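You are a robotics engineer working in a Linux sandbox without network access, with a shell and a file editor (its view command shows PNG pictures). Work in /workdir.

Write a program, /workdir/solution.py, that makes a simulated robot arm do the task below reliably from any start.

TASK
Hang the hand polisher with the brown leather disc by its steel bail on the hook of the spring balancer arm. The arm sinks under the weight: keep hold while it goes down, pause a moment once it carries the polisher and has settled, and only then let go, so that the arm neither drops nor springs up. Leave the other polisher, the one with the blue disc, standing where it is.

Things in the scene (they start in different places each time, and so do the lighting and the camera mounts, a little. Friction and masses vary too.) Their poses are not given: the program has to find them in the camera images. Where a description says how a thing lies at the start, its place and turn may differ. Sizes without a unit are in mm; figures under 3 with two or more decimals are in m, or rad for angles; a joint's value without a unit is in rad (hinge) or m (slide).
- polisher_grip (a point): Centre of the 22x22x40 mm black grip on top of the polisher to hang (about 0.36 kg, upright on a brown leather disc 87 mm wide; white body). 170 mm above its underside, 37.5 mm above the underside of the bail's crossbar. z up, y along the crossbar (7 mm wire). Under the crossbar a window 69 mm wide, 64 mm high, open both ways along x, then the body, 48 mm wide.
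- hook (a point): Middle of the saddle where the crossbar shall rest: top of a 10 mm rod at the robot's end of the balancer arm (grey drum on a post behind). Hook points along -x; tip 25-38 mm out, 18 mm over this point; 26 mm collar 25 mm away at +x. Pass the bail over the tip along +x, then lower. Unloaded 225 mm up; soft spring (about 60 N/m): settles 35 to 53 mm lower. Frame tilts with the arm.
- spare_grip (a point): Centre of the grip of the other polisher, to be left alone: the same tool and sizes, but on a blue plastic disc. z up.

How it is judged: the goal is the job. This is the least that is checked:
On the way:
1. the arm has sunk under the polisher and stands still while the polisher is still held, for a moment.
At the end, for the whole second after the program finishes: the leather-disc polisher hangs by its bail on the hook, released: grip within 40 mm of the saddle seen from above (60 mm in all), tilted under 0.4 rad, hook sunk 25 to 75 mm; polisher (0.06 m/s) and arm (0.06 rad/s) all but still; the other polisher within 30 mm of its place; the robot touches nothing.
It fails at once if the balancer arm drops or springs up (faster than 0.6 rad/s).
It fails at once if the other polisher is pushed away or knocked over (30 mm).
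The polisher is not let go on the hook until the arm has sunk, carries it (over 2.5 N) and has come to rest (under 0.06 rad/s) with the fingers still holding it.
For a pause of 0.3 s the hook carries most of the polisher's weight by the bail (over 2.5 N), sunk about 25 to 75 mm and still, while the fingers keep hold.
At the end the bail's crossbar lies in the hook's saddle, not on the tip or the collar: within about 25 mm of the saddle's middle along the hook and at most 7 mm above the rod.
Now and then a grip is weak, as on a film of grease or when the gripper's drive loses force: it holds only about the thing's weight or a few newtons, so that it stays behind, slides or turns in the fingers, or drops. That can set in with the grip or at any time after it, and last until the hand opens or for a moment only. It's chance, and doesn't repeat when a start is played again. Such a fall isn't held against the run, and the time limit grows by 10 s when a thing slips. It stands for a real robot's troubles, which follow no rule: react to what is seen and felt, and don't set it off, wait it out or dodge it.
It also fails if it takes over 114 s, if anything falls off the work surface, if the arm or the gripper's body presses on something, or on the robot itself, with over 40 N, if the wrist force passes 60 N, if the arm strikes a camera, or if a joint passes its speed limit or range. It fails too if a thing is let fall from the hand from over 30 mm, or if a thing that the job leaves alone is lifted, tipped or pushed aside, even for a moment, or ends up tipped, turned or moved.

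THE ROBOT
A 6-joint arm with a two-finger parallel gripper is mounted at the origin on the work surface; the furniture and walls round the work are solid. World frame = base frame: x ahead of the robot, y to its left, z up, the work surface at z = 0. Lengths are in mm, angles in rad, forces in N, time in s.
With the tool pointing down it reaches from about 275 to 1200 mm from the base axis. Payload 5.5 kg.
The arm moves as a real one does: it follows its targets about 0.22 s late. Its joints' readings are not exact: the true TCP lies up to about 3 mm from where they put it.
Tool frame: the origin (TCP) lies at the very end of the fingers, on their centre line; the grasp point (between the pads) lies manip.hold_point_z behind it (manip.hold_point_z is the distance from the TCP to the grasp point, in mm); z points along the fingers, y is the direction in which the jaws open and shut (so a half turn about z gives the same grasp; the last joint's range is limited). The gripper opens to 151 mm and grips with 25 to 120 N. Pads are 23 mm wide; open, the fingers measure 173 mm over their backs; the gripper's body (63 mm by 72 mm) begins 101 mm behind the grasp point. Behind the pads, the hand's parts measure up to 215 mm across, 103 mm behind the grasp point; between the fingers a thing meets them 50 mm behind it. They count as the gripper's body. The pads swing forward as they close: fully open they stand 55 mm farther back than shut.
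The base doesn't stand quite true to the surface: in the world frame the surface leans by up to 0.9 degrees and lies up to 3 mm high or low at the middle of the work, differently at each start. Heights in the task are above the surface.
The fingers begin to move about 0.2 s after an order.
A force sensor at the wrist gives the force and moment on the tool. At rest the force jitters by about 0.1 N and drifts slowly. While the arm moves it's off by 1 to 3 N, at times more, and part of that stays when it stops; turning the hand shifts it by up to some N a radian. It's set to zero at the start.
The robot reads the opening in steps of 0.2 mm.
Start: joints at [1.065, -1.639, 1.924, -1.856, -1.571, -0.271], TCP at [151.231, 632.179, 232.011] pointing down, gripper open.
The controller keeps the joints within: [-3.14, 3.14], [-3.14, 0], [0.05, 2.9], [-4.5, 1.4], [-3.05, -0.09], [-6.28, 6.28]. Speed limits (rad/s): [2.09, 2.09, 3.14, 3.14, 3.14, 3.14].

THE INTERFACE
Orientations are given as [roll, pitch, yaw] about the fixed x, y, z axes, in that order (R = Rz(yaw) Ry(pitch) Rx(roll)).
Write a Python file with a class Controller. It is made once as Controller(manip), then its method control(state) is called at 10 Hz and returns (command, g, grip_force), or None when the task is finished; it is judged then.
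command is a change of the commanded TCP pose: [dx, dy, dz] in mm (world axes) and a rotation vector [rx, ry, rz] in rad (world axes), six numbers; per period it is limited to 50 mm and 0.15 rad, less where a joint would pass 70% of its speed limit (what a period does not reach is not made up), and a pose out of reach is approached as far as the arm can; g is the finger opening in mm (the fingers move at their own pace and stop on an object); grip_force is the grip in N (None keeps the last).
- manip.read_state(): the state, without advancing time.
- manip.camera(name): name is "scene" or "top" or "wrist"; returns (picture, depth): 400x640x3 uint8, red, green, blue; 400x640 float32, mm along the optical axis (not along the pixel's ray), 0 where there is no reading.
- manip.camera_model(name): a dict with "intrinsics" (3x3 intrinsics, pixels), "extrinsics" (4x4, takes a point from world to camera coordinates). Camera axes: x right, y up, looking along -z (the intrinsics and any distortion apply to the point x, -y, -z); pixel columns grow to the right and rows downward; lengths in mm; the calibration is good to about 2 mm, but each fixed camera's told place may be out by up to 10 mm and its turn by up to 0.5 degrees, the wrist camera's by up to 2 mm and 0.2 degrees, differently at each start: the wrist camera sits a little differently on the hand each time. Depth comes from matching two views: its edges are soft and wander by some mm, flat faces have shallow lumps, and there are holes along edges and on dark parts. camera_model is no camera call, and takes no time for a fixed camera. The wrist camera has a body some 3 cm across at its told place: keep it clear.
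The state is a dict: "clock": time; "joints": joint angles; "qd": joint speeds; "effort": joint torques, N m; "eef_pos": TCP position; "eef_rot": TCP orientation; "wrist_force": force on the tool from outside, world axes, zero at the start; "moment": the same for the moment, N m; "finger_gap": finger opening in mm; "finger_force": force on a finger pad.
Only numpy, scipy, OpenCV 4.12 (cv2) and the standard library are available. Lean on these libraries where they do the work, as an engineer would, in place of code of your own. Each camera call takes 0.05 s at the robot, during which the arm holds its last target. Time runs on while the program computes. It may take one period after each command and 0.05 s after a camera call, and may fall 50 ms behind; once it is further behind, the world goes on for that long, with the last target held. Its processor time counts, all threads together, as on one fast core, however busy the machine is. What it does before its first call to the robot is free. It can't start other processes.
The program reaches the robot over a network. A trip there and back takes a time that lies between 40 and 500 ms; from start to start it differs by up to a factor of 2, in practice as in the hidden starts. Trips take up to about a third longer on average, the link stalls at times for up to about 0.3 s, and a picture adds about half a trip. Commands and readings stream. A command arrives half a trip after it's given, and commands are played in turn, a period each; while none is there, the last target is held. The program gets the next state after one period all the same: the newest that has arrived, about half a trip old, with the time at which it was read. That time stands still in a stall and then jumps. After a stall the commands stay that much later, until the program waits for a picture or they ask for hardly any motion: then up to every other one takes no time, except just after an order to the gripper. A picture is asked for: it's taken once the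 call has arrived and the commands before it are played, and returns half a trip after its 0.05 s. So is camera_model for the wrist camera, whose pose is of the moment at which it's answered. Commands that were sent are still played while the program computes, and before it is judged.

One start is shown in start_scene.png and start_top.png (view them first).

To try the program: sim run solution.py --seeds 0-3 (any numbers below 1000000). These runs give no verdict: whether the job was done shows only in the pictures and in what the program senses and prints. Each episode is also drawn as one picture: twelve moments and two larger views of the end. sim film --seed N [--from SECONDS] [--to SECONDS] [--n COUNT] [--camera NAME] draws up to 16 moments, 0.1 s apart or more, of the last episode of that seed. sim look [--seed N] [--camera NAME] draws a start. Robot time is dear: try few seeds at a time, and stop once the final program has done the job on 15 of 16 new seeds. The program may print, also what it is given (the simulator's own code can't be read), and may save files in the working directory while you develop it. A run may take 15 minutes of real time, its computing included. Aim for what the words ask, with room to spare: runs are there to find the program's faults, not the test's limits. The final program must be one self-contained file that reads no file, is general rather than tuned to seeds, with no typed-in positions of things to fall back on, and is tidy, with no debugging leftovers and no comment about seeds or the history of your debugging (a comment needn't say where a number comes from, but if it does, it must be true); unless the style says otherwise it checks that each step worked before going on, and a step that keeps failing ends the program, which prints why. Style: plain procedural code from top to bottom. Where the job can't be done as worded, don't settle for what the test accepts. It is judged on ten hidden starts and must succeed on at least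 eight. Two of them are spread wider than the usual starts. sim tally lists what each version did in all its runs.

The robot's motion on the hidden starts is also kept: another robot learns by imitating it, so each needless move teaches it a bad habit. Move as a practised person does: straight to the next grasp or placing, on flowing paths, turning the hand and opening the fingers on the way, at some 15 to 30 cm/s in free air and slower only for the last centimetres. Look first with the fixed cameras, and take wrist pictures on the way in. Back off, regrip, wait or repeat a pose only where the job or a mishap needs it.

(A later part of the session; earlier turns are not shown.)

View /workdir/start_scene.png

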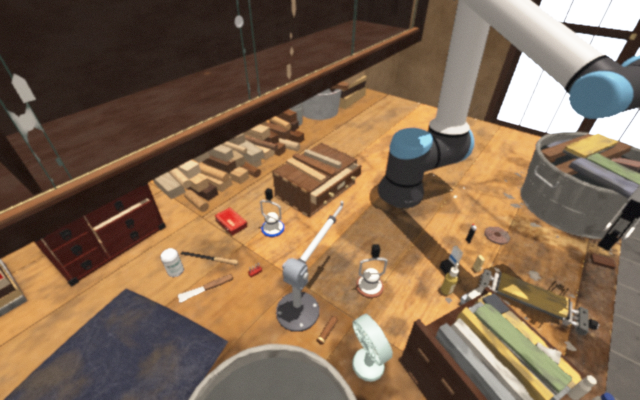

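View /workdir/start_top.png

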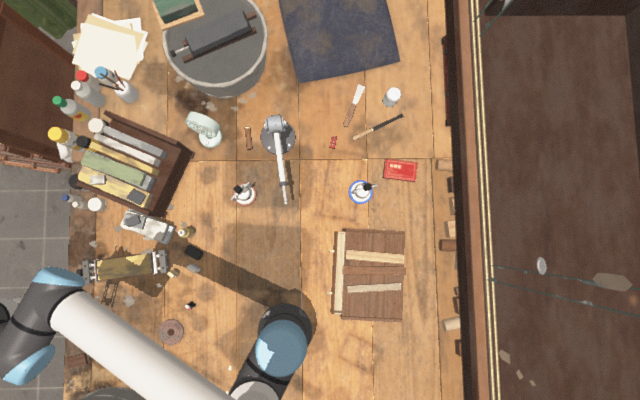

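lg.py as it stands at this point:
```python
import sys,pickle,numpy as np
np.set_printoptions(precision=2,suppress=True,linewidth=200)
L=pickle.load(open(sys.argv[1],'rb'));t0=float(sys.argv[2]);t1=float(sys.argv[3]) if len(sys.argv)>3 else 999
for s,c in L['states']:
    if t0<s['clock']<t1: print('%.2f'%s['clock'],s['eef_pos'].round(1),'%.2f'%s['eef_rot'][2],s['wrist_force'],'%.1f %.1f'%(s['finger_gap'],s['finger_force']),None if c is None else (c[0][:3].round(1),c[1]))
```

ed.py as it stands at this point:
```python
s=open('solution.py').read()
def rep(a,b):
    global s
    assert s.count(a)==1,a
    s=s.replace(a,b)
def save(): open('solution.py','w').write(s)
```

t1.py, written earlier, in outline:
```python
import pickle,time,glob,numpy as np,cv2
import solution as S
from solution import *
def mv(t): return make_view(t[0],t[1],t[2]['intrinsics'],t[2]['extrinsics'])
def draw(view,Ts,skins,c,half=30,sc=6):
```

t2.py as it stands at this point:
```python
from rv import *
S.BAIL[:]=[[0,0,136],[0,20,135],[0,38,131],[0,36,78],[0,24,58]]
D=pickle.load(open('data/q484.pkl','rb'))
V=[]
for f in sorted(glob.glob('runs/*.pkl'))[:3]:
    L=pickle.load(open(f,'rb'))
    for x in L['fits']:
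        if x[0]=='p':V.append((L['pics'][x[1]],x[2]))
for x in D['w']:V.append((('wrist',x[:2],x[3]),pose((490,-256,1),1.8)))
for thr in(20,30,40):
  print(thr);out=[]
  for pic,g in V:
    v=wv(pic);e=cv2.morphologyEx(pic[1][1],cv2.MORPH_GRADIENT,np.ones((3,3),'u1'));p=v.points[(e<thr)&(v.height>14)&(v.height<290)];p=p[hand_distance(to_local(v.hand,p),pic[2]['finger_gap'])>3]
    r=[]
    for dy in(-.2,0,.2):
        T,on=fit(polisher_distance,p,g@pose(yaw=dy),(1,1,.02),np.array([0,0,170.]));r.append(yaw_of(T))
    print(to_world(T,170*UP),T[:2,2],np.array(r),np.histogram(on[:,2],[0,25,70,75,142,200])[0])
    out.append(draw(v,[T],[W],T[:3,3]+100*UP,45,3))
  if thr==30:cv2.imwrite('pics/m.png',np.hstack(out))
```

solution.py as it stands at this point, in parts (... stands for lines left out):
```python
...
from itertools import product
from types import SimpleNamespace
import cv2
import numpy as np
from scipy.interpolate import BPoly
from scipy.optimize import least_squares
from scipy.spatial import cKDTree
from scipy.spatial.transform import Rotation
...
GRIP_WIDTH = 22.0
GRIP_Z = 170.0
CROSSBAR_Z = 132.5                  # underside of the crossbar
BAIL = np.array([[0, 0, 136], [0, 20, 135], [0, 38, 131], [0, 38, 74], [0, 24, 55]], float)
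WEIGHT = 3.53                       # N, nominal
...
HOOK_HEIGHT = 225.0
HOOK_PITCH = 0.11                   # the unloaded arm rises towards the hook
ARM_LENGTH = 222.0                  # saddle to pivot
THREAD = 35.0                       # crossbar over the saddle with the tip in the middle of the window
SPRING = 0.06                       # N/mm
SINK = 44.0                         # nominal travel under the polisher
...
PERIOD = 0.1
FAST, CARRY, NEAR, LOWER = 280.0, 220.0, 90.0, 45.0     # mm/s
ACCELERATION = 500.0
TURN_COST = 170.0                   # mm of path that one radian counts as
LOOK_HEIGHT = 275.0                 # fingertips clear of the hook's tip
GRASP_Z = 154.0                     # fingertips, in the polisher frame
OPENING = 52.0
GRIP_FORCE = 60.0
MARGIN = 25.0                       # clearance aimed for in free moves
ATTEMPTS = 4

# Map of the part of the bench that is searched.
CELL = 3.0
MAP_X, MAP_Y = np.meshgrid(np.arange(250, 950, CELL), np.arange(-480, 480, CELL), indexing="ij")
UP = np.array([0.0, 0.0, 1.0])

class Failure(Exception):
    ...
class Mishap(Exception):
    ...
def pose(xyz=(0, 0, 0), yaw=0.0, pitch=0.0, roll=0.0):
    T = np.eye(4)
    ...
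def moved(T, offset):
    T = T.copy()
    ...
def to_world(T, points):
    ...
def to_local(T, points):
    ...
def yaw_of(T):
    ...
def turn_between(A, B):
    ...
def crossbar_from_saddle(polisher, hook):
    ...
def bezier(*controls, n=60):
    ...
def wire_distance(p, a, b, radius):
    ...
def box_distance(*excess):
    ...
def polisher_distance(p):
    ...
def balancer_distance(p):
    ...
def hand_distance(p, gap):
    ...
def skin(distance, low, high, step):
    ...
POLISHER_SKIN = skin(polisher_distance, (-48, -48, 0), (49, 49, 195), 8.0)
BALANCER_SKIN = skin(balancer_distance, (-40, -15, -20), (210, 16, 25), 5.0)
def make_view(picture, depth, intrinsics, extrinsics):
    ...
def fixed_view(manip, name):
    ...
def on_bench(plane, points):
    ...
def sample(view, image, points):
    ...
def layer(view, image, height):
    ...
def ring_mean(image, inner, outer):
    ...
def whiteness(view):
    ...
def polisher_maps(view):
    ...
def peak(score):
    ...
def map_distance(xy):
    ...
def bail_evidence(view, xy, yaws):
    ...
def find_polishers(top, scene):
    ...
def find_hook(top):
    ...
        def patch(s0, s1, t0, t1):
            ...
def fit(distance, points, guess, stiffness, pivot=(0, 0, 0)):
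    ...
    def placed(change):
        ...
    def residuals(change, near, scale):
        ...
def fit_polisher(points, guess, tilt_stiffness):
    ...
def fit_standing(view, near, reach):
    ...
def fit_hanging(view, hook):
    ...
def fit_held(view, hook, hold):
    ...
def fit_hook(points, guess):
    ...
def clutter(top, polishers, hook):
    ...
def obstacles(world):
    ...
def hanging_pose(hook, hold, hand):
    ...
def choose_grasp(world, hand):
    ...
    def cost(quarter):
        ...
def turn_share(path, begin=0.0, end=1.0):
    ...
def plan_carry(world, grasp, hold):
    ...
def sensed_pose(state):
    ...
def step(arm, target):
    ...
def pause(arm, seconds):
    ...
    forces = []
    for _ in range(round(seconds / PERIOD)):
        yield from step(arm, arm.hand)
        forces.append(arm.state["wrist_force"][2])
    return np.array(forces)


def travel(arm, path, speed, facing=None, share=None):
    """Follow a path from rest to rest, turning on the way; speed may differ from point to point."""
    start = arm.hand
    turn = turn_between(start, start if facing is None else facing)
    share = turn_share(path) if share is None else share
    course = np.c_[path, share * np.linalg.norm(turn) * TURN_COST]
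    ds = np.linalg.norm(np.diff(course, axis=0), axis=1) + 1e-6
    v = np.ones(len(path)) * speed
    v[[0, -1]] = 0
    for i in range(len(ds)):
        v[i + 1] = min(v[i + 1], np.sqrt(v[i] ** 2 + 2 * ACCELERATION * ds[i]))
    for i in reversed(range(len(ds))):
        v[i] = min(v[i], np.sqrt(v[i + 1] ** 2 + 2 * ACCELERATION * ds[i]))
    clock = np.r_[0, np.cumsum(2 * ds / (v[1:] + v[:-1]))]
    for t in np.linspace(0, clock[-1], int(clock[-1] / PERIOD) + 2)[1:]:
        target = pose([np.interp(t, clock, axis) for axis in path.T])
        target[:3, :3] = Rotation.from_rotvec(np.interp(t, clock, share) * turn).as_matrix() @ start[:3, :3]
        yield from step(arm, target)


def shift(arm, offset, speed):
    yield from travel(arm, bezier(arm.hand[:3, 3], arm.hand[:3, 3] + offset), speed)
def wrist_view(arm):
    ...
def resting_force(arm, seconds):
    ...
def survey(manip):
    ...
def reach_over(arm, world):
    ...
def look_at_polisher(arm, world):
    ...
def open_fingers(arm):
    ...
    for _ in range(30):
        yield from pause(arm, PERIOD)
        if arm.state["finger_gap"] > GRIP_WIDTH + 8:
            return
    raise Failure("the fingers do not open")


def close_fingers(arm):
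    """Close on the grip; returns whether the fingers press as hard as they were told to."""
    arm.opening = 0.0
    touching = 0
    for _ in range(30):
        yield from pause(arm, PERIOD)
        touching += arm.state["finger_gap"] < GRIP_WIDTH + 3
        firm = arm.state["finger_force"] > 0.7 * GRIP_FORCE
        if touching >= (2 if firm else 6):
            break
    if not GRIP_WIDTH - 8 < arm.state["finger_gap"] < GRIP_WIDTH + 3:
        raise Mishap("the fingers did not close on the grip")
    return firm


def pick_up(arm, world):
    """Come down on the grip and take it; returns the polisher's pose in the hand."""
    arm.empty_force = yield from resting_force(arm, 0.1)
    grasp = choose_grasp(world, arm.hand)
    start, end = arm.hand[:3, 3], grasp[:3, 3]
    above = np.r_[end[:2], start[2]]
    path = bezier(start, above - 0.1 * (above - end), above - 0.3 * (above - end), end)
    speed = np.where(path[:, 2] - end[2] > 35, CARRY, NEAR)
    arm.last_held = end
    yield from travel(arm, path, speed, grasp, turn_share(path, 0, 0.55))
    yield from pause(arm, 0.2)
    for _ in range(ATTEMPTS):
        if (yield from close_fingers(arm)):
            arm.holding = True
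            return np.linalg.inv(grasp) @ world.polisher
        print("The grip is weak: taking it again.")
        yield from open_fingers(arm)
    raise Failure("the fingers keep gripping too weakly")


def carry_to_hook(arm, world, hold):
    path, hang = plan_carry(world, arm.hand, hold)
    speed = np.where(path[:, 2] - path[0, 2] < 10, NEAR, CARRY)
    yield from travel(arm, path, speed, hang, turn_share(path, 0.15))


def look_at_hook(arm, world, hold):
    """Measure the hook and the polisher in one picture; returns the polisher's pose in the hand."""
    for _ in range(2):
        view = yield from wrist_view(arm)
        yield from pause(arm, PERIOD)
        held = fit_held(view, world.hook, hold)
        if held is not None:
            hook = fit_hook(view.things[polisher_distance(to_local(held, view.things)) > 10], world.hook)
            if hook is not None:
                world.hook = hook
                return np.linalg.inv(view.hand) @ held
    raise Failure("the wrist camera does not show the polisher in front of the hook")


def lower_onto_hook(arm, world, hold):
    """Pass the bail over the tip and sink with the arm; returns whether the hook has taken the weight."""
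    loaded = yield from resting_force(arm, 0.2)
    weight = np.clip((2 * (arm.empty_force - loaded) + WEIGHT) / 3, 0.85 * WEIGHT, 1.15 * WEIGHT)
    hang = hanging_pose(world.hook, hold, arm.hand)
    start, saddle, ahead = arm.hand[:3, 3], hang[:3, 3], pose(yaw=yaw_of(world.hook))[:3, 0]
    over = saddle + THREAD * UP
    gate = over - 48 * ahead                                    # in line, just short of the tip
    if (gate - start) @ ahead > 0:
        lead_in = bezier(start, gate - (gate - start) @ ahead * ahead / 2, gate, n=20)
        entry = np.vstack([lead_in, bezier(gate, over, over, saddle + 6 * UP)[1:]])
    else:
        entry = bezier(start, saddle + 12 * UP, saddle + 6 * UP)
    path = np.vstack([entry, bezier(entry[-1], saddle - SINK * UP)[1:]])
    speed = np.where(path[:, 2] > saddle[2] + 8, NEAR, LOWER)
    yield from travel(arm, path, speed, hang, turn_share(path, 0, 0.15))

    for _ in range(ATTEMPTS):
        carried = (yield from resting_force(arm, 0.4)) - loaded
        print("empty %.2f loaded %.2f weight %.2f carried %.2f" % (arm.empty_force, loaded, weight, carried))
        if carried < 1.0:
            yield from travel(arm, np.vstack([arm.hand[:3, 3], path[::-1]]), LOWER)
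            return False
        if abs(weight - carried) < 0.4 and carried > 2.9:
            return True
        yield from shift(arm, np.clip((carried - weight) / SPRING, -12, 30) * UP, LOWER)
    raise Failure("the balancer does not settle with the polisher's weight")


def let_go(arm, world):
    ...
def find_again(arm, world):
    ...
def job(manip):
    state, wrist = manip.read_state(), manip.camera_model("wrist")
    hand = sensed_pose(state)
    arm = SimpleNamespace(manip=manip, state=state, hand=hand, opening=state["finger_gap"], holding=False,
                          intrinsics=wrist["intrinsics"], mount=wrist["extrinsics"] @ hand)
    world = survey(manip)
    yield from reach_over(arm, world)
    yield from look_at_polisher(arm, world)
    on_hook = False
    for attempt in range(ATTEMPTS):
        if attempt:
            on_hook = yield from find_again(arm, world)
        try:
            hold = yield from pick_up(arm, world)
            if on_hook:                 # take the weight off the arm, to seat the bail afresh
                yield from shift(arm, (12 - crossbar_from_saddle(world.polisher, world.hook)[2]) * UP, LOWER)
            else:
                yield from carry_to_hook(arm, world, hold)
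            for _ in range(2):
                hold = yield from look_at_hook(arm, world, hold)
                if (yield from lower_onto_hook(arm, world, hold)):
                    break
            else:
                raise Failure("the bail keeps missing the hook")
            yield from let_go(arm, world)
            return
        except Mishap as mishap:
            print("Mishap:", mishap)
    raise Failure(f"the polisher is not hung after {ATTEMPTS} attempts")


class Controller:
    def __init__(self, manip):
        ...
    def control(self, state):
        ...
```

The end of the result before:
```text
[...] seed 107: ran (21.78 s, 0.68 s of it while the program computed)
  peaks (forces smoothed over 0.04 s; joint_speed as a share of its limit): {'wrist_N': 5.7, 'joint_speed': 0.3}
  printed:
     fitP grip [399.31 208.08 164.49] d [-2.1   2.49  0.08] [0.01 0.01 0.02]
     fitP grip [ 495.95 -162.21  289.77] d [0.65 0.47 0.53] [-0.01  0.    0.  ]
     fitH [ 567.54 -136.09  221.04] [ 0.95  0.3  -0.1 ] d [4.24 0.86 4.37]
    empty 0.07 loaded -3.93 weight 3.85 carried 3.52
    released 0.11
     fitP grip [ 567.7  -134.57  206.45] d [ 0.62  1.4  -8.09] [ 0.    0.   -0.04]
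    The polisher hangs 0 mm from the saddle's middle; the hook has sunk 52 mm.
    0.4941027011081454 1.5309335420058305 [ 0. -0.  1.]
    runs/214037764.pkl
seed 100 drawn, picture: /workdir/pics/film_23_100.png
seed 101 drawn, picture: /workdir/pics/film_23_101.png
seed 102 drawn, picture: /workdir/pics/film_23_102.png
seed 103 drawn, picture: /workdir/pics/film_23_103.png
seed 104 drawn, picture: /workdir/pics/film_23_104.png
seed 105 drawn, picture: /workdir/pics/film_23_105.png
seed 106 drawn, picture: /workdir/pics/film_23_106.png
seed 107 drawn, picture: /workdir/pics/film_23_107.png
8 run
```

```bash
cd /workdir; python3 lg.py runs/214034126.pkl 7.5 11.5 | cut -c1-90; python3 - <<'E'
from ed import *
rep("""    weight = np.clip((2 * (arm.empty_force - loaded) + WEIGHT) / 3, 0.85 * WEIGHT, 1.15 * WEIGHT)
""","""    weight = np.clip(arm.empty_force - loaded, 0.87 * WEIGHT, 1.13 * WEIGHT)
    sink = SINK + (weight - WEIGHT) / SPRING
""")
rep("bezier(entry[-1], saddle - SINK * UP)","bezier(entry[-1], saddle - sink * UP)")
save()
E
mv runs/* old/
cat > inj.py <<'E'

_step = step
INJ = dict(n=0, done=False, start=None)
def step(arm, target):
    if arm.holding and not INJ['done']:
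        if INJ['start'] is None: INJ['start'] = target[:3,3].copy()
        d = target[:3,3] - INJ['start']
        if INJ['n'] or (COND):
            INJ['n'] += 1
            arm.opening = 25.0 if INJ['n'] <= NPER else 0.0
            INJ['done'] = INJ['n'] > NPER
    yield from _step(arm, target)
E
mk(){ (cat solution.py tail.py; sed "s/COND/$2/; s/NPER/$3/g" inj.py) > $1; }
mk inj_a.py "True" 7; mk inj_b.py "np.hypot(d[0],d[1])>70" 4; mk inj_c.py "sum(f[0]=='h' for f in LOG['fits']) and np.hypot(*(target[:2,3]-LOG['fits'][-1][3][:2,3]))<25" 6
sim run inj_a.py --seeds 110; sim run inj_b.py --seeds 100,105;  sim run inj_c.py --seeds 113
```

```text
7.53 [515.3 258.3 165.4] 0.08 [ 0.28 -0.1  -0.01] 52.0 0.0 (array([0., 0., 0.]), 0.0)
7.62 [515.2 258.3 161. ] 0.08 [ 0.35 -0.56 -0.32] 52.0 0.0 (array([0., 0., 0.]), 0.0)
7.76 [515.2 258.3 157.4] 0.08 [ 0.29 -0.09 -0.12] 52.0 0.0 (array([0., 0., 0.]), 0.0)
7.86 [515.2 258.3 156.4] 0.08 [ 0.24 -0.29 -0.03] 52.0 0.0 (array([0., 0., 0.]), 0.0)
7.99 [515.2 258.3 156. ] 0.08 [ 0.44 -0.43  0.01] 45.7 0.0 (array([0., 0., 0.]), 0.0)
8.08 [515.3 258.3 155.9] 0.08 [ 0.08 -0.34  0.04] 31.1 0.0 (array([0., 0., 0.]), 0.0)
8.18 [515.6 258.5 156.2] 0.08 [-2.46  1.42  6.96] 20.0 61.0 (array([0., 0., 0.]), 0.0)
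8.28 [515.5 258.5 156.2] 0.08 [-1.36  1.11  5.75] 20.0 60.4 (array([0. , 0. , 3.6]), 0.0)
8.40 [515.5 258.5 156.2] 0.08 [-1.49  0.97  5.76] 20.0 60.4 (array([0. , 0. , 6.2]), 0.0)
8.47 [515.5 258.5 156.2] 0.08 [-1.41  1.15  5.81] 20.0 60.4 (array([ 0. ,  0. , 11.9]), 0.
8.53 [515.5 258.5 156.2] 0.08 [-1.38  1.02  5.79] 20.0 60.4 (array([ 0. ,  0. , 16.8]), 0.
8.63 [515.5 258.5 156.1] 0.08 [ 0.29  0.83 -0.61] 20.5 38.6 (array([ 2.3, -6. , 18.6]), 0.
8.75 [515.5 258.4 156. ] 0.08 [0.63 1.18 1.73] 21.1 24.0 (array([  5.8, -17.5,  11. ]), 0.
8.85 [515.4 258.4 156.1] 0.08 [ 0.67  0.79 -1.19] 21.1 23.5 (array([  5.1, -19. ,   8.7]),
8.96 [515.  258.3 157.5] 0.08 [ 0.58  0.82 -1.93] 21.1 22.5 (array([  4.2, -19.7,   7.6]),
9.08 [515.  258.3 163.1] 0.08 [ 0.94 -1.2  -3.36] 19.2 64.0 (array([  3.2, -20.1,   6.8]),
9.13 [514.9 258.2 166.8] 0.08 [-0.09 -0.39 -5.14] 19.2 62.4 (array([  2.1, -20.5,   6.2]),
9.23 [515.  258.1 177.7] 0.08 [-0.47 -0.15 -4.99] 19.2 62.4 (array([  1. , -20.7,   5.7]),
9.40 [517.9 251.4 202.1] 0.08 [ 1.04  1.61 -2.94] 19.2 62.5 (array([ -0.1, -20.8,   5.2]),
9.49 [521.5 240.9 214. ] 0.07 [ 1.06  0.52 -3.31] 19.2 62.5 (array([ -1.3, -20.9,   4.6]),
9.53 [523.3 234.8 218.7] 0.07 [ 1.29  0.11 -3.03] 19.2 62.5 (array([ -2.4, -21. ,   4. ]),
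9.63 [527.7 218.1 228.6] 0.06 [ 0.43 -0.55 -4.1 ] 19.2 62.5 (array([ -3.3, -21. ,   3.4]),
9.78 [533.4 189.9 240.7] 0.05 [ 0.6  -0.12 -3.12] 19.2 62.5 (array([ -3.9, -21. ,   2.7]),
9.88 [536.2 170.  247.6] 0.04 [ 0.91 -0.3  -3.31] 19.2 62.5 (array([ -3.5, -20.5,   1.9]),
9.99 [538.  147.9 254.3] 0.03 [ 0.62 -0.41 -2.94] 19.2 62.5 (array([ -1.6, -16.7,   0.9]),
10.09 [538.6 127.2 259.9] 0.02 [ 1.26 -0.55 -3.73] 19.2 62.5 (array([  0.4, -12. ,   0.3])
10.19 [538.  106.4 264.9] 0.01 [ 0.05 -0.62 -3.14] 19.2 62.5 (array([ 1.1, -6.1,  0.1]), 0
10.29 [536.4  85.5 269.3] -0.00 [ 1.06 -0.66 -3.12] 19.2 62.5 (array([ 0.8, -3.3,  0. ]), 
10.39 [533.8  64.5 273. ] -0.01 [ 0.16 -0.05 -3.51] 19.2 62.5 (array([0., 0., 0.]), 0.0)
10.43 [532.5  55.8 274.4] -0.02 [ 0.35  0.88 -3.45] 19.2 62.5 (array([0., 0., 0.]), 0.0)
10.57 [527.9  26.8 278.2] -0.03 [ 0.5   0.02 -2.55] 19.2 62.5 (array([0., 0., 0.]), 0.0)
10.65 [526.   12.9 279.4] -0.04 [-0.55 -2.07 -4.25] 19.2 62.5 (array([0., 0., 0.]), 0.0)
10.75 [524.6  -2.7 280.5] -0.04 [-0.16 -1.53 -3.79] 19.2 62.5 (array([0., 0., 0.]), 0.0)
seed 110: ran (31.0 s, 0.84 s of it while the program computed)
  peaks (forces smoothed over 0.04 s; joint_speed as a share of its limit): {'wrist_N': 8.82, 'joint_speed': 0.3}
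  printed:
     fitP grip [ 491.69 -150.23  165.82] d [ 3.69 -2.79  0.69] [-0.   -0.01 -0.13]
    Mishap: the polisher slipped out of the fingers
     fitP none
     fitP grip [ 489.64 -150.24  165.91] d [ 1.74 -0.56  0.91] [ 0.01 -0.01  0.02]
     fitP grip [489.05  -1.   294.8 ] d [-1.23 -0.52  0.33] [-0.01  0.    0.01]
     fitH [554.41 -16.77 223.15] [ 0.98 -0.16 -0.09] d [-4.12 -5.31  0.33]
    empty 0.04 loaded -3.82 weight 3.85 carried 3.86
    released 0.10
     fitP grip [554.01 -15.75 210.88] d [-0.55  0.94 -5.77] [ 0.    0.   -0.02]
    The polisher hangs 1 mm from the saddle's middle; the hook has sunk 50 mm.
    -0.627873965052719 1.1021721056400609 [ 0. -0.  1.]
    runs/214084398.pkl
seed 110 drawn, picture: /workdir/pics/film_24_110.png
1 run
seed 100: ran (30.94 s, 0.85 s of it while the program computed)
  peaks (forces smoothed over 0.04 s; joint_speed as a share of its limit): {'wrist_N': 4.89, 'joint_speed': 0.34}
  printed:
     fitP grip [ 473.49 -371.45  166.04] d [-7.55  0.77 -0.  ] [-0.    0.01  0.23]
    Mishap: the polisher slipped out of the fingers
     fitP none
     fitP grip [ 449.27 -290.2   166.66] d [-3.18  1.43  0.1 ] [ 0.    0.02 -0.  ]
     fitP grip [423.31 -19.75 294.18] d [-1.04 -0.1   0.07] [ 0.   -0.01 -0.  ]
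     fitH [495.72 -24.87 221.5 ] [ 0.98 -0.14 -0.11] d [-0.86  5.66 -0.61]
    empty 0.23 loaded -3.86 weight 3.99 carried 4.10
    released 0.31
     fitP grip [496.32 -23.23 207.79] d [ 0.37  1.71 -7.2 ] [0.   0.01 0.01]
    The polisher hangs 0 mm from the saddle's middle; the hook has sunk 51 mm.
    -0.0911517824791923 1.7073651445337819 [ 0.01 -0.    1.  ]
    runs/214109053.pkl
seed 105: ran (26.95 s, 0.83 s of it while the program computed)
  peaks (forces smoothed over 0.04 s; joint_speed as a share of its limit): {'wrist_N': 6.98, 'joint_speed': 0.22}
  printed:
     fitP grip [516.11 257.62 171.65] d [-2.77  0.45 -0.86] [0.01 0.01 0.03]
    Mishap: the polisher slipped out of the fingers
     fitP none
     fitP grip [515.16 259.17 172.  ] d [-3.61  2.07 -1.08] [0.   0.01 0.03]
     fitP grip [525.97 -28.13 290.01] d [ 1.15 -0.11 -7.52] [-0.01 -0.    0.02]
     fitH [598.87 -37.58 226.23] [ 0.99 -0.04 -0.11] d [ 2.07 -5.77  1.04]
    empty -0.06 loaded -3.56 weight 3.50 carried 3.62
    released 0.43
     fitP grip [599.27 -38.57 217.55] d [ 0.45 -0.97 -2.18] [ 0.03  0.01 -0.04]
    The polisher hangs 0 mm from the saddle's middle; the hook has sunk 46 mm.
    0.222112404904417 0.0668452460107103 [ 0.   -0.03  1.  ]
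    runs/214113548.pkl
seed 100 drawn, picture: /workdir/pics/film_26_100.png
seed 105 drawn, picture: /workdir/pics/film_26_105.png
2 run
seed 113: ran (33.63 s, 0.85 s of it while the program computed)
  peaks (forces smoothed over 0.04 s; joint_speed as a share of its limit): {'wrist_N': 8.17, 'joint_speed': 0.23}
  printed:
     fitP grip [504.72 306.86 170.6 ] d [-0.97  2.14 -0.24] [0.   0.01 0.02]
     fitP grip [ 476.1  -189.63  292.42] d [-0.87  0.33 -2.35] [-0.01  0.    0.03]
     fitH [ 547.87 -177.57  224.3 ] [ 0.96  0.24 -0.1 ] d [-0.66 -5.51  1.61]
    Mishap: the polisher slipped out of the fingers
     fitP grip [ 526.64 -181.71  213.72] d [-21.61   1.19  -4.08] [-0.01 -0.03  0.28]
     fitP grip [ 530.31 -179.82  271.56] d [ 4.15 -0.39 -1.98] [0.02 0.11 0.01]
     fitH [ 548.1  -175.94  224.08] [ 0.97  0.24 -0.1 ] d [ 0.64  1.53 -0.16]
    empty 0.06 loaded -3.36 weight 3.43 carried 3.59
    released 0.20
     fitP grip [ 547.3  -174.75  221.96] d [-0.49  1.35  4.38] [ 0.  0. -0.]
    The polisher hangs 1 mm from the saddle's middle; the hook has sunk 40 mm.
    -0.5441831445084838 1.4495694296219581 [ 0. -0.  1.]
    runs/214142627.pkl
seed 113 drawn, picture: /workdir/pics/film_27_113.png
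1 run
```

```bash
cd /workdir; python3 lg.py runs/214113548.pkl 7.5 19 | cut -c1-100; sim tally | tail -5
```

View /workdir/pics/film_27_113.png

```text
7.53 [515.9 257.8 165.3] 0.08 [ 0.27 -0.09 -0.02] 52.0 0.0 (array([0., 0., 0.]), 0.0)
7.62 [515.8 257.8 160.9] 0.08 [ 0.35 -0.55 -0.31] 52.0 0.0 (array([0., 0., 0.]), 0.0)
7.76 [515.7 257.8 157.2] 0.08 [ 0.29 -0.08 -0.16] 52.0 0.0 (array([0., 0., 0.]), 0.0)
7.86 [515.8 257.8 156.3] 0.08 [ 0.25 -0.27 -0.02] 52.0 0.0 (array([0., 0., 0.]), 0.0)
7.99 [515.8 257.8 155.8] 0.08 [ 0.44 -0.41  0.03] 45.7 0.0 (array([0., 0., 0.]), 0.0)
8.08 [515.8 257.8 155.7] 0.08 [ 0.1  -0.34  0.04] 31.1 0.0 (array([0., 0., 0.]), 0.0)
8.18 [516.2 258.  156.1] 0.08 [-1.18  2.19  5.38] 20.0 60.7 (array([0., 0., 0.]), 0.0)
8.28 [516.1 258.  156.1] 0.08 [-0.67  1.67  4.86] 20.0 60.2 (array([0. , 0. , 3.6]), 0.0)
8.40 [516.1 258.  156. ] 0.08 [ 0.55  0.8  -0.93] 20.4 46.1 (array([0. , 0. , 6.1]), 0.0)
8.47 [515.9 258.  155.8] 0.08 [0.58 1.59 0.91] 21.5 12.3 (array([ 0. ,  0. , 11.9]), 0.0)
8.53 [515.9 258.  155.8] 0.08 [0.58 1.48 0.85] 21.7 11.0 (array([ 0. ,  0. , 16.8]), 0.0)
8.63 [515.9 258.  155.8] 0.08 [0.61 1.5  0.95] 21.7 10.9 (array([ 2.3, -5.8, 18.6]), 0.0)
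8.75 [515.9 258.  155.8] 0.08 [0.65 1.5  0.91] 21.7 10.8 (array([  5.8, -17.5,  11. ]), 0.0)
8.85 [515.8 257.9 155.9] 0.08 [ 0.55  1.26 -0.97] 21.7 10.6 (array([  5.1, -19. ,   8.7]), 0.0)
8.96 [515.6 257.9 157.4] 0.08 [ 0.42  1.32 -1.13] 21.7 10.1 (array([  4.2, -19.7,   7.6]), 0.0)
9.08 [515.6 257.9 163. ] 0.08 [ 0.52  0.49 -1.32] 21.7 8.6 (array([  3.2, -20.1,   6.8]), 25.0)
9.13 [515.6 257.9 166.8] 0.08 [-0.12  0.78 -1.86] 21.7 7.8 (array([  2.1, -20.4,   6.2]), 25.0)
9.23 [515.8 257.7 177.8] 0.08 [-0.45  0.59 -2.08] 21.3 10.5 (array([  1. , -20.6,   5.7]), 25.0)
9.40 [518.7 251.1 202.2] 0.08 [1.15 1.35 0.52] 1.9 0.0 (array([0., 0., 0.]), 52.0)
9.49 [522.3 240.6 214.2] 0.07 [1.1  0.39 0.24] 0.0 0.0 (array([0., 0., 0.]), 52.0)
9.53 [524.1 234.5 218.9] 0.07 [ 1.33 -0.02  0.47] 0.0 0.0 (array([0., 0., 0.]), 52.0)
9.63 [528.4 217.9 228.8] 0.06 [ 0.42 -0.64 -0.56] 0.0 0.0 (array([0., 0., 0.]), 52.0)
9.78 [534.1 189.7 240.9] 0.05 [ 0.59 -0.15  0.49] 5.0 0.0 (array([0., 0., 0.]), 52.0)
9.88 [536.9 169.9 247.9] 0.04 [ 0.87 -0.36  0.28] 20.9 0.0 (array([0., 0., 0.]), 52.0)
9.99 [538.6 151.4 253.8] 0.03 [ 0.58 -1.9   0.98] 25.0 0.0 (array([0., 0., 0.]), 52.0)
10.09 [539.2 142.1 256.6] 0.03 [ 0.75 -1.27  0.22] 31.3 0.0 (array([-0. ,  0. ,  2.3]), 52.0)
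10.19 [539.3 137.9 257.9] 0.02 [ 0.01 -0.81  0.5 ] 47.2 0.0 (array([-0. ,  0. ,  6.2]), 52.0)
10.29 [539.4 136.  258.4] 0.02 [ 0.38 -0.52  0.31] 52.0 0.0 (array([-0.1,  0.4, 10.6]), 52.0)
10.39 [539.3 135.3 258.6] 0.02 [ 0.25 -0.18  0.1 ] 52.0 0.0 (array([-1.2,  3. , 14.5]), 52.0)
10.43 [539.3 135.1 258.6] 0.02 [ 0.36 -0.12 -0.02] 52.0 0.0 (array([-5.3, 13.4, 11.7]), 52.0)
10.57 [539.3 134.8 258.7] 0.02 [ 0.37 -0.2   0.15] 52.0 0.0 (array([-7.3, 18.5,  3.8]), 52.0)
10.65 [539.3 134.8 258.8] 0.02 [ 0.19 -0.51 -0.3 ] 52.0 0.0 (array([-7.5, 18.9,  1.3]), 52.0)
10.75 [539.2 134.8 259.9] 0.02 [ 0.24 -0.4  -0.55] 52.0 0.0 (array([-7.5, 18.9,  0.5]), 52.0)
10.85 [539.2 134.8 263.3] 0.02 [ 0.63 -0.74 -0.85] 52.0 0.0 (array([-7. , 17.7,  0.2]), 52.0)
10.97 [539.1 135.2 271.4] 0.02 [ 0.19 -0.83 -0.59] 52.0 0.0 (array([-5.5, 13.9,  0. ]), 52.0)
11.07 [538.3 137.6 282. ] 0.02 [ 0.39 -0.84 -0.33] 52.0 0.0 (array([-3.8,  9.7,  0. ]), 52.0)
11.12 [537.  141.2 288.6] 0.02 [ 0.4  -0.55 -0.01] 52.0 0.0 (array([-1.9,  4.7,  0. ]), 52.0)
11.12 [537.  141.2 288.6] 0.02 [ 0.4  -0.55 -0.01] 52.0 0.0 (array([-1.4,  3.5,  0. ]), 52.0)
11.40 [522.1 179.8 306.5] 0.02 [ 0.56 -0.62  1.02] 52.0 0.0 (array([0., 0., 0.]), 52.0)
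11.47 [516.9 193.1 308. ] 0.02 [-0.23  0.16  0.29] 52.0 0.0 (array([0., 0., 0.]), 52.0)
11.59 [509.7 210.9 309.2] 0.02 [0.09 0.99 0.8 ] 52.0 0.0 (array([0., 0., 0.]), 52.0)
11.66 [507.  217.2 309.6] 0.02 [ 0.46 -0.68  0.12] 52.0 0.0 (array([0., 0., 0.]), 52.0)
11.78 [502.5 228.2 309.8] 0.02 [0.98 0.29 0.13] 52.0 0.0 (array([0., 0., 0.]), 52.0)
12.77 [490.8 257.1 310. ] 0.02 [ 0.53 -0.43 -0.11] 52.0 0.0 (array([ 1.9,  0.2, -1.3]), 52.0)
12.85 [490.8 257.1 310. ] 0.02 [ 0.59 -0.46 -0.03] 52.0 0.0 (array([ 5.1,  0.4, -4.3]), 52.0)
12.95 [490.8 257.1 310. ] 0.02 [ 0.51 -0.44  0.06] 52.0 0.0 (array([ 6.5,  0.6, -8.9]), 52.0)
13.01 [490.8 257.2 310. ] 0.02 [ 0.54 -0.36 -0.03] 52.0 0.0 (array([  5.2,   0.5, -14.6]), 52.0)
13.18 [490.8 257.1 310. ] 0.02 [ 0.41 -0.49  0.  ] 52.0 0.0 (array([  3.1,   0.3, -19.4]), 52.0)
13.27 [490.8 257.2 310. ] 0.02 [ 0.43 -0.27 -0.07] 52.0 0.0 (array([  1.4,   0.1, -20.6]), 52.0)
13.38 [491.5 257.2 309.6] 0.02 [-0.1  -0.53  0.27] 52.0 0.0 (array([  0.6,   0.1, -20.5]), 52.0)
13.41 [491.9 257.2 309.3] 0.02 [-0.35 -0.75  0.28] 52.0 0.0 (array([  0.2,   0. , -17.1]), 52.0)
13.49 [494.  257.4 307.6] 0.02 [-0.02 -0.57  0.69] 52.0 0.0 (array([  0.1,   0. , -12.7]), 52.0)
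13.68 [502.5 258.2 295.9] 0.03 [ 0.61 -0.63  1.6 ] 52.0 0.0 (array([ 0.,  0., -9.]), 52.0)
13.77 [506.9 258.6 284.4] 0.04 [ 0.88 -0.49  0.28] 52.0 0.0 (array([ 0. ,  0. , -8.5]), 52.0)
13.88 [511.1 259.  265.2] 0.06 [ 0.62 -0.97  0.33] 52.0 0.0 (array([ 0. ,  0. , -8.3]), 52.0)
13.97 [512.9 259.1 249.6] 0.07 [ 1.33 -0.16 -0.75] 52.0 0.0 (array([ 0. ,  0. , -5.4]), 52.0)
14.07 [514.1 259.2 232.1] 0.08 [-0.03 -0.38  0.04] 52.0 0.0 (array([ 0. ,  0. , -3.5]), 52.0)
14.15 [514.6 259.3 218.5] 0.08 [ 0.3  -0.45 -0.53] 52.0 0.0 (array([0., 0., 0.]), 52.0)
14.28 [514.9 259.3 199.8] 0.08 [ 0.42 -0.21 -0.66] 52.0 0.0 (array([0., 0., 0.]), 52.0)
14.37 [514.9 259.3 190.3] 0.08 [ 0.34  0.12 -0.4 ] 52.0 0.0 (array([0., 0., 0.]), 0.0)
14.47 [515.  259.3 180.5] 0.08 [ 0.54 -0.5  -0.1 ] 52.0 0.0 (array([0., 0., 0.]), 0.0)
14.57 [514.9 259.3 171.8] 0.08 [ 0.52 -0.9  -0.3 ] 52.0 0.0 (array([0., 0., 0.]), 0.0)
14.68 [514.9 259.3 164. ] 0.08 [-0.15 -0.19  0.24] 52.0 0.0 (array([0., 0., 0.]), 0.0)
14.78 [514.8 259.2 160. ] 0.08 [ 0.45 -0.1  -0.25] 52.0 0.0 (array([0., 0., 0.]), 0.0)
14.87 [514.8 259.2 157.8] 0.08 [ 0.27 -0.51 -0.23] 52.0 0.0 (array([0., 0., 0.]), 0.0)
14.96 [514.8 259.2 156.8] 0.08 [ 0.19 -0.38  0.13] 52.0 0.0 (array([0., 0., 0.]), 0.0)
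14.99 [514.9 259.2 156.6] 0.08 [ 0.49 -0.21  0.01] 52.0 0.0 (array([0., 0., 0.]), 0.0)
15.18 [514.9 259.3 156.1] 0.08 [ 0.33 -0.26  0.01] 29.8 0.0 (array([0., 0., 0.]), 0.0)
15.28 [515.3 259.2 156.5] 0.08 [-0.4  -1.92  5.73] 20.0 59.9 (array([0., 0., 0.]), 0.0)
15.31 [515.3 259.2 156.5] 0.08 [-0.52 -2.18  5.94] 20.0 60.1 (array([0. , 0. , 3.6]), 25.0)
15.48 [515.3 259.2 156.4] 0.08 [ 0.07 -2.03  4.88] 20.0 60.0 (array([0. , 0. , 6.2]), 0.0)
15.58 [515.3 259.2 156.4] 0.08 [ 0.2  -2.15  4.99] 20.0 60.0 (array([ 0. ,  0. , 11.9]), 0.0)
15.67 [515.3 259.2 156.4] 0.08 [ 0.11 -2.11  4.97] 20.0 60.0 (array([ 0. ,  0. , 16.9]), 0.0)
15.77 [515.3 259.2 156.4] 0.08 [ 0.12 -1.91  3.44] 20.2 54.4 (array([ 2.4, -6.1, 18.6]), 0.0)
15.88 [515.2 259.2 156.4] 0.08 [ 0.36 -2.12  4.05] 20.2 50.7 (array([  5.8, -17.6,  11. ]), 0.0)
15.96 [515.  259.2 156.5] 0.08 [ 0.53 -0.8  -2.18] 20.2 49.9 (array([  5.1, -19.1,   8.6]), 0.0)
16.02 [514.7 259.2 157.1] 0.08 [ 0.41 -0.83 -2.98] 20.2 48.8 (array([  4.2, -19.7,   7.5]), 0.0)
16.11 [514.7 259.2 160.1] 0.08 [ 0.16 -0.26 -0.92] 25.0 0.0 (array([  3.2, -20.2,   6.8]), 0.0)
16.25 [514.5 259.2 170.2] 0.08 [-0.33 -0.1  -4.98] 19.2 60.5 (array([  2.1, -20.5,   6.2]), 0.0)
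16.38 [515.2 258.  187.4] 0.08 [-0.63  0.61 -4.82] 19.2 60.6 (array([  1. , -20.7,   5.7]), 0.0)
16.43 [515.9 256.4 193.8] 0.08 [-1.11  2.14 -3.49] 19.2 60.6 (array([ -0.1, -20.9,   5.1]), 0.0)
16.54 [519.7 246.1 210.2] 0.08 [-0.26  1.89 -3.05] 19.2 60.6 (array([ -1.3, -21. ,   4.6]), 0.0)
16.66 [524.8 229.  223.3] 0.07 [-0.35  0.79 -3.92] 19.2 60.6 (array([ -2.4, -21. ,   4. ]), 0.0)
16.76 [529.1 211.4 232.5] 0.07 [-0.    0.92 -3.58] 19.2 60.6 (array([ -3.3, -21. ,   3.4]), 0.0)
16.88 [533.4 189.  241.5] 0.06 [ 1.11  0.04 -3.51] 19.2 60.6 (array([ -3.8, -21. ,   2.7]), 0.0)
16.98 [536.1 169.  248.3] 0.04 [ 0.52  0.23 -3.13] 19.2 60.6 (array([ -3.5, -20.5,   1.9]), 0.0)
17.07 [537.6 150.3 254. ] 0.03 [-0.39 -0.09 -3.72] 19.2 60.6 (array([ -1.5, -16.7,   0.9]), 0.0)
17.11 [538.  141.7 256.4] 0.03 [ 0.47 -0.28 -3.89] 19.2 60.6 (array([  0.5, -12.1,   0.3]), 0.0)
17.27 [537.9 108.8 264.6] 0.01 [ 1.15 -0.41 -4.31] 19.2 60.6 (array([ 1.1, -6.1,  0.1]), 0.0)
17.35 [536.6  91.3 268.3] 0.00 [ 1.15 -0.02 -4.3 ] 19.2 60.6 (array([ 0.8, -3.3,  0. ]), 0.0)
17.47 [533.8  66.8 272.8] -0.01 [ 0.48  0.04 -3.36] 19.2 60.6 (array([0., 0., 0.]), 0.0)
17.57 [530.4  44.1 276.2] -0.02 [ 0.62 -0.77 -3.23] 19.2 60.6 (array([0., 0., 0.]), 0.0)
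17.68 [527.3  24.1 278.5] -0.03 [ 0.84 -1.44 -3.54] 19.2 60.6 (array([0., 0., 0.]), 0.0)
17.73 [525.9  13.4 279.5] -0.04 [ 0.19 -0.63 -2.99] 19.2 60.6 (array([0., 0., 0.]), 0.0)
17.83 [524.5  -2.2 280.5] -0.04 [-0.26 -1.32 -3.56] 19.2 60.6 (array([0., 0., 0.]), 0.0)
18.72 [524.8 -28.  281.5] -0.05 [ 0.32 -0.24 -3.59] 19.2 60.6 (array([0., 0., 0.]), 0.0)
18.79 [524.8 -28.  281.5] -0.05 [ 0.26 -0.33 -3.52] 19.2 60.6 (array([0., 0., 0.]), 0.0)
18.87 [524.8 -28.  281.5] -0.05 [ 0.22 -0.26 -3.57] 19.2 60.6 (array([ 1.9, -1. ,  1.2]), 0.0)
version 5, dev.py: 8 runs, on seeds 100-107; peak wrist force 10 N, highest fall 0 mm, largest shift of a thing to be left alone 0 mm
version 6, inj_a.py: 1 runs, on seeds 110; peak wrist force 9 N, highest fall 0 mm, largest shift of a thing to be left alone 0 mm
version 7, inj_b.py: 2 runs, on seeds 100,105; peak wrist force 7 N, highest fall 54 mm, largest shift of a thing to be left alone 0 mm
version 8, inj_c.py: 1 runs, on seeds 113; peak wrist force 8 N, highest fall 25 mm, largest shift of a thing to be left alone 0 mm
The program as it stands hasn't run.
```

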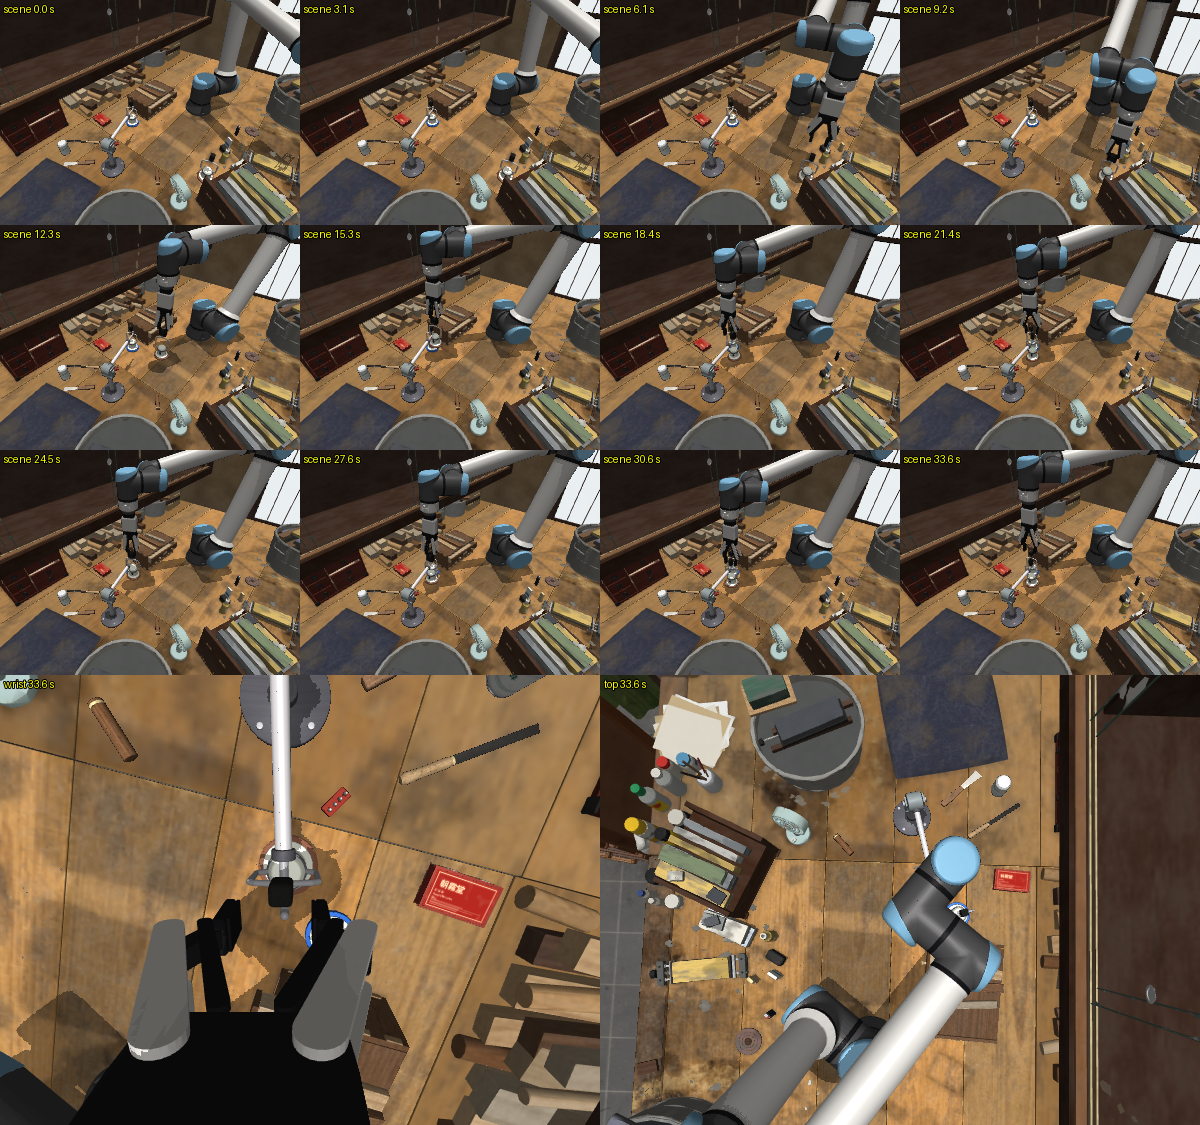

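```bash
cd /workdir; python3 - <<'E'
from ed import *
import ed
rep('''def travel(arm, path, speed, facing=None, share=None):
    """Follow a path from rest to rest, turning on the way; speed may differ from point to point."""
''','''def travel(arm, path, speed, facing=None, share=None, until=None):
    """Follow a path from rest to rest, turning on the way; speed may differ from point to point.

    Returns whether the end was reached, which it is not if until() came true first.
    """
''')
rep('''[1:]:
        target = pose(''','''[1:]:
        if until is not None and until():
            return False
        target = pose(''')
rep('''        yield from step(arm, target)


def shift''','''        yield from step(arm, target)
    return True


def shift''')
a=ed.s.index("def close_fingers");b=ed.s.index("def pick_up")
ed.s=ed.s[:a]+'''def grip_is_weak(arm):
    return arm.state["finger_force"] < 0.7 * GRIP_FORCE


def close_fingers(arm):
    arm.opening = 0.0
    touching = 0
    for _ in range(30):
        yield from pause(arm, PERIOD)
        touching += arm.state["finger_gap"] < GRIP_WIDTH + 3
        if touching >= (6 if grip_is_weak(arm) else 2):
            break
    if not GRIP_WIDTH - 8 < arm.state["finger_gap"] < GRIP_WIDTH + 3:
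        raise Mishap("the fingers did not close on the grip")
    arm.holding = True


'''+ed.s[b:]
a=ed.s.index("    for _ in range(ATTEMPTS):\n        if (yield from close");b=ed.s.index("def look_at_hook")
ed.s=ed.s[:a]+'''    yield from close_fingers(arm)
    return np.linalg.inv(grasp) @ world.polisher


def carry_to_hook(arm, world, hold):
    """Lift and carry; returns False if the grip turned weak while the hand was still rising straight."""
    path, hang = plan_carry(world, arm.hand, hold)
    speed = np.where(path[:, 2] - path[0, 2] < 10, NEAR, CARRY)

    def weak_at_lift_off():
        return grip_is_weak(arm) and np.linalg.norm(arm.hand[:2, 3] - path[0, :2]) < 4

    return (yield from travel(arm, path, speed, hang, turn_share(path, 0.15), weak_at_lift_off))


def put_back(arm, world, hold):
    """See how far the polisher has come up, stand it on the bench again and open."""
    held = fit_held((yield from wrist_view(arm)), world.hook, hold)
    if held is None:
        raise Failure("the wrist camera does not show the polisher in the fingers")
    lifted = held[2, 3] - world.polisher[2, 3]
    if lifted > 5:
        yield from shift(arm, (3 - lifted) * UP, NEAR)
    yield from open_fingers(arm)
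    world.polisher = pose(np.r_[held[:2, 3], world.polisher[2, 3]], yaw_of(held))


'''+ed.s[b:]
rep('''    on_hook = False
    for attempt in range(ATTEMPTS):
        if attempt:
            on_hook = yield from find_again(arm, world)
        try:
''','''    lost = False
    for _ in range(ATTEMPTS):
        on_hook = lost and (yield from find_again(arm, world))
        lost = False
        try:
''')
rep('''            else:
                yield from carry_to_hook(arm, world, hold)
''','''            elif not (yield from carry_to_hook(arm, world, hold)):
                print("The grip is weak: taking it again.")
                yield from put_back(arm, world, hold)
                continue
''')
rep('''            print("Mishap:", mishap)
''','''            print("Mishap:", mishap)
            lost = True
''')
rep("ATTEMPTS = 4","ATTEMPTS = 5")
rep("above - 0.3 * (above - end), end)","above - 0.3 * (above - end), end)")
save()
E
mv runs/* old/
cat > t3.py <<'E'
from t1 import *
seen=set()
for f in sorted(glob.glob('old/*.pkl')+glob.glob('runs/*.pkl')):
    L=pickle.load(open(f,'rb'));top,sc=[mv(p[1]+(p[3],)) for p in L['pics'][:2]]
    key=round(top.E[0,3],2)
    if key in seen: continue
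    seen.add(key)
    (s,b),(s2,_)=polisher_maps(top),polisher_maps(sc);both=s+cv2.dilate(s2,np.ones((21,21),'u1'));o=[]
    for i in range(3):
        xy,c=peak(both);o.append('%s %.1f(%.1f) b%.2f'%(xy,both[c],s[c],b[c]));both[map_distance(xy)<90]=0
    print(f,' | '.join(o),'hook %.2f'%fh(top),'med',np.median(top.rgb[100:250,220:400],axis=(0,1))) if 'fh' in dir() else None
E
python3 - <<'E'
src=open('/workdir/t3.py').read().replace("seen=set()","""seen=set()
import inspect
exec(inspect.getsource(find_hook).replace('def find_hook','def fh').replace('return best[1]','return best[0]'))""")
open('/workdir/t3.py','w').write(src)
E
python3 t3.py
```

```text
old/213740614.pkl [367. 249.] 7.1(3.6) b0.00 | [ 469. -285.] 7.0(3.5) b0.65 | [ 892. -402.] 5.8(2.6) b0.00 hook 2.32 med [177. 135.  95.]
old/213740871.pkl [ 451. -264.] 7.3(3.7) b0.58 | [424. 264.] 7.0(3.5) b0.00 | [ 868. -402.] 5.7(2.7) b-0.00 hook 2.25 med [181. 142. 103.]
old/213751269.pkl [ 475. -291.] 7.4(3.7) b0.49 | [484. 234.] 7.0(3.5) b0.00 | [ 916. -396.] 6.2(2.7) b0.00 hook 2.18 med [186. 144. 103.]
old/213958848.pkl [ 445. -231.] 7.1(3.6) b0.57 | [481. 174.] 6.9(3.5) b0.00 | [ 874. -396.] 5.9(2.6) b-0.00 hook 2.31 med [165. 130.  95.]
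old/213965274.pkl [433. 252.] 6.7(3.1) b0.30 | [ 484. -372.] 6.5(3.0) b0.00 | [ 859. -429.] 6.0(2.6) b0.00 hook 2.34 med [186. 148. 111.]
old/214015842.pkl [418. 231.] 6.9(3.3) b0.00 | [ 508. -315.] 6.7(3.3) b0.48 | [ 853. -426.] 6.1(2.6) b-0.00 hook 2.34 med [170. 135. 100.]
old/214016917.pkl [487. 225.] 7.2(3.7) b0.00 | [ 478. -261.] 6.9(3.6) b0.49 | [ 847. -480.] 5.8(2.8) b0.00 hook 2.40 med [192. 150. 109.]
old/214017050.pkl [ 430. -312.] 7.1(3.6) b0.00 | [505. 231.] 6.8(3.4) b0.36 | [ 919. -438.] 5.5(2.4) b-0.00 hook 2.26 med [189. 150. 111.]
old/214021292.pkl [ 466. -381.] 6.2(2.8) b0.00 | [505. 189.] 6.2(2.9) b0.44 | [ 895. -429.] 5.7(2.5) b0.00 hook 2.25 med [188. 149. 107.]
old/214033466.pkl [442. 282.] 7.1(3.7) b0.45 | [ 517. -180.] 7.0(3.5) b0.00 | [ 886. -441.] 6.0(2.6) b0.00 hook 2.35 med [183. 145. 105.]
old/214034126.pkl [ 454. -276.] 7.0(3.6) b0.57 | [523. 267.] 6.7(3.6) b0.00 | [ 865. -396.] 5.6(2.5) b-0.00 hook 2.17 med [186. 148. 108.]
old/214034999.pkl [ 421. -366.] 7.4(3.7) b-0.00 | [475. 225.] 7.3(3.7) b0.42 | [ 898. -426.] 6.3(2.6) b-0.00 hook 2.31 med [168. 133.  98.]
old/214037764.pkl [400. 198.] 7.3(3.6) b0.00 | [ 436. -369.] 7.0(3.6) b0.50 | [ 871. -480.] 6.2(2.7) b0.00 hook 2.33 med [157. 126.  93.]
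old/214084398.pkl [ 472. -153.] 7.1(3.6) b0.00 | [415. 273.] 7.0(3.5) b0.52 | [ 874. -438.] 6.1(2.5) b-0.00 hook 2.27 med [156. 122.  87.]
old/214142627.pkl [ 445. -270.] 6.9(3.5) b0.58 | [508. 306.] 6.5(3.5) b0.00 | [ 895. -423.] 5.8(2.6) b-0.00 hook 2.32 med [173. 137. 102.]
```

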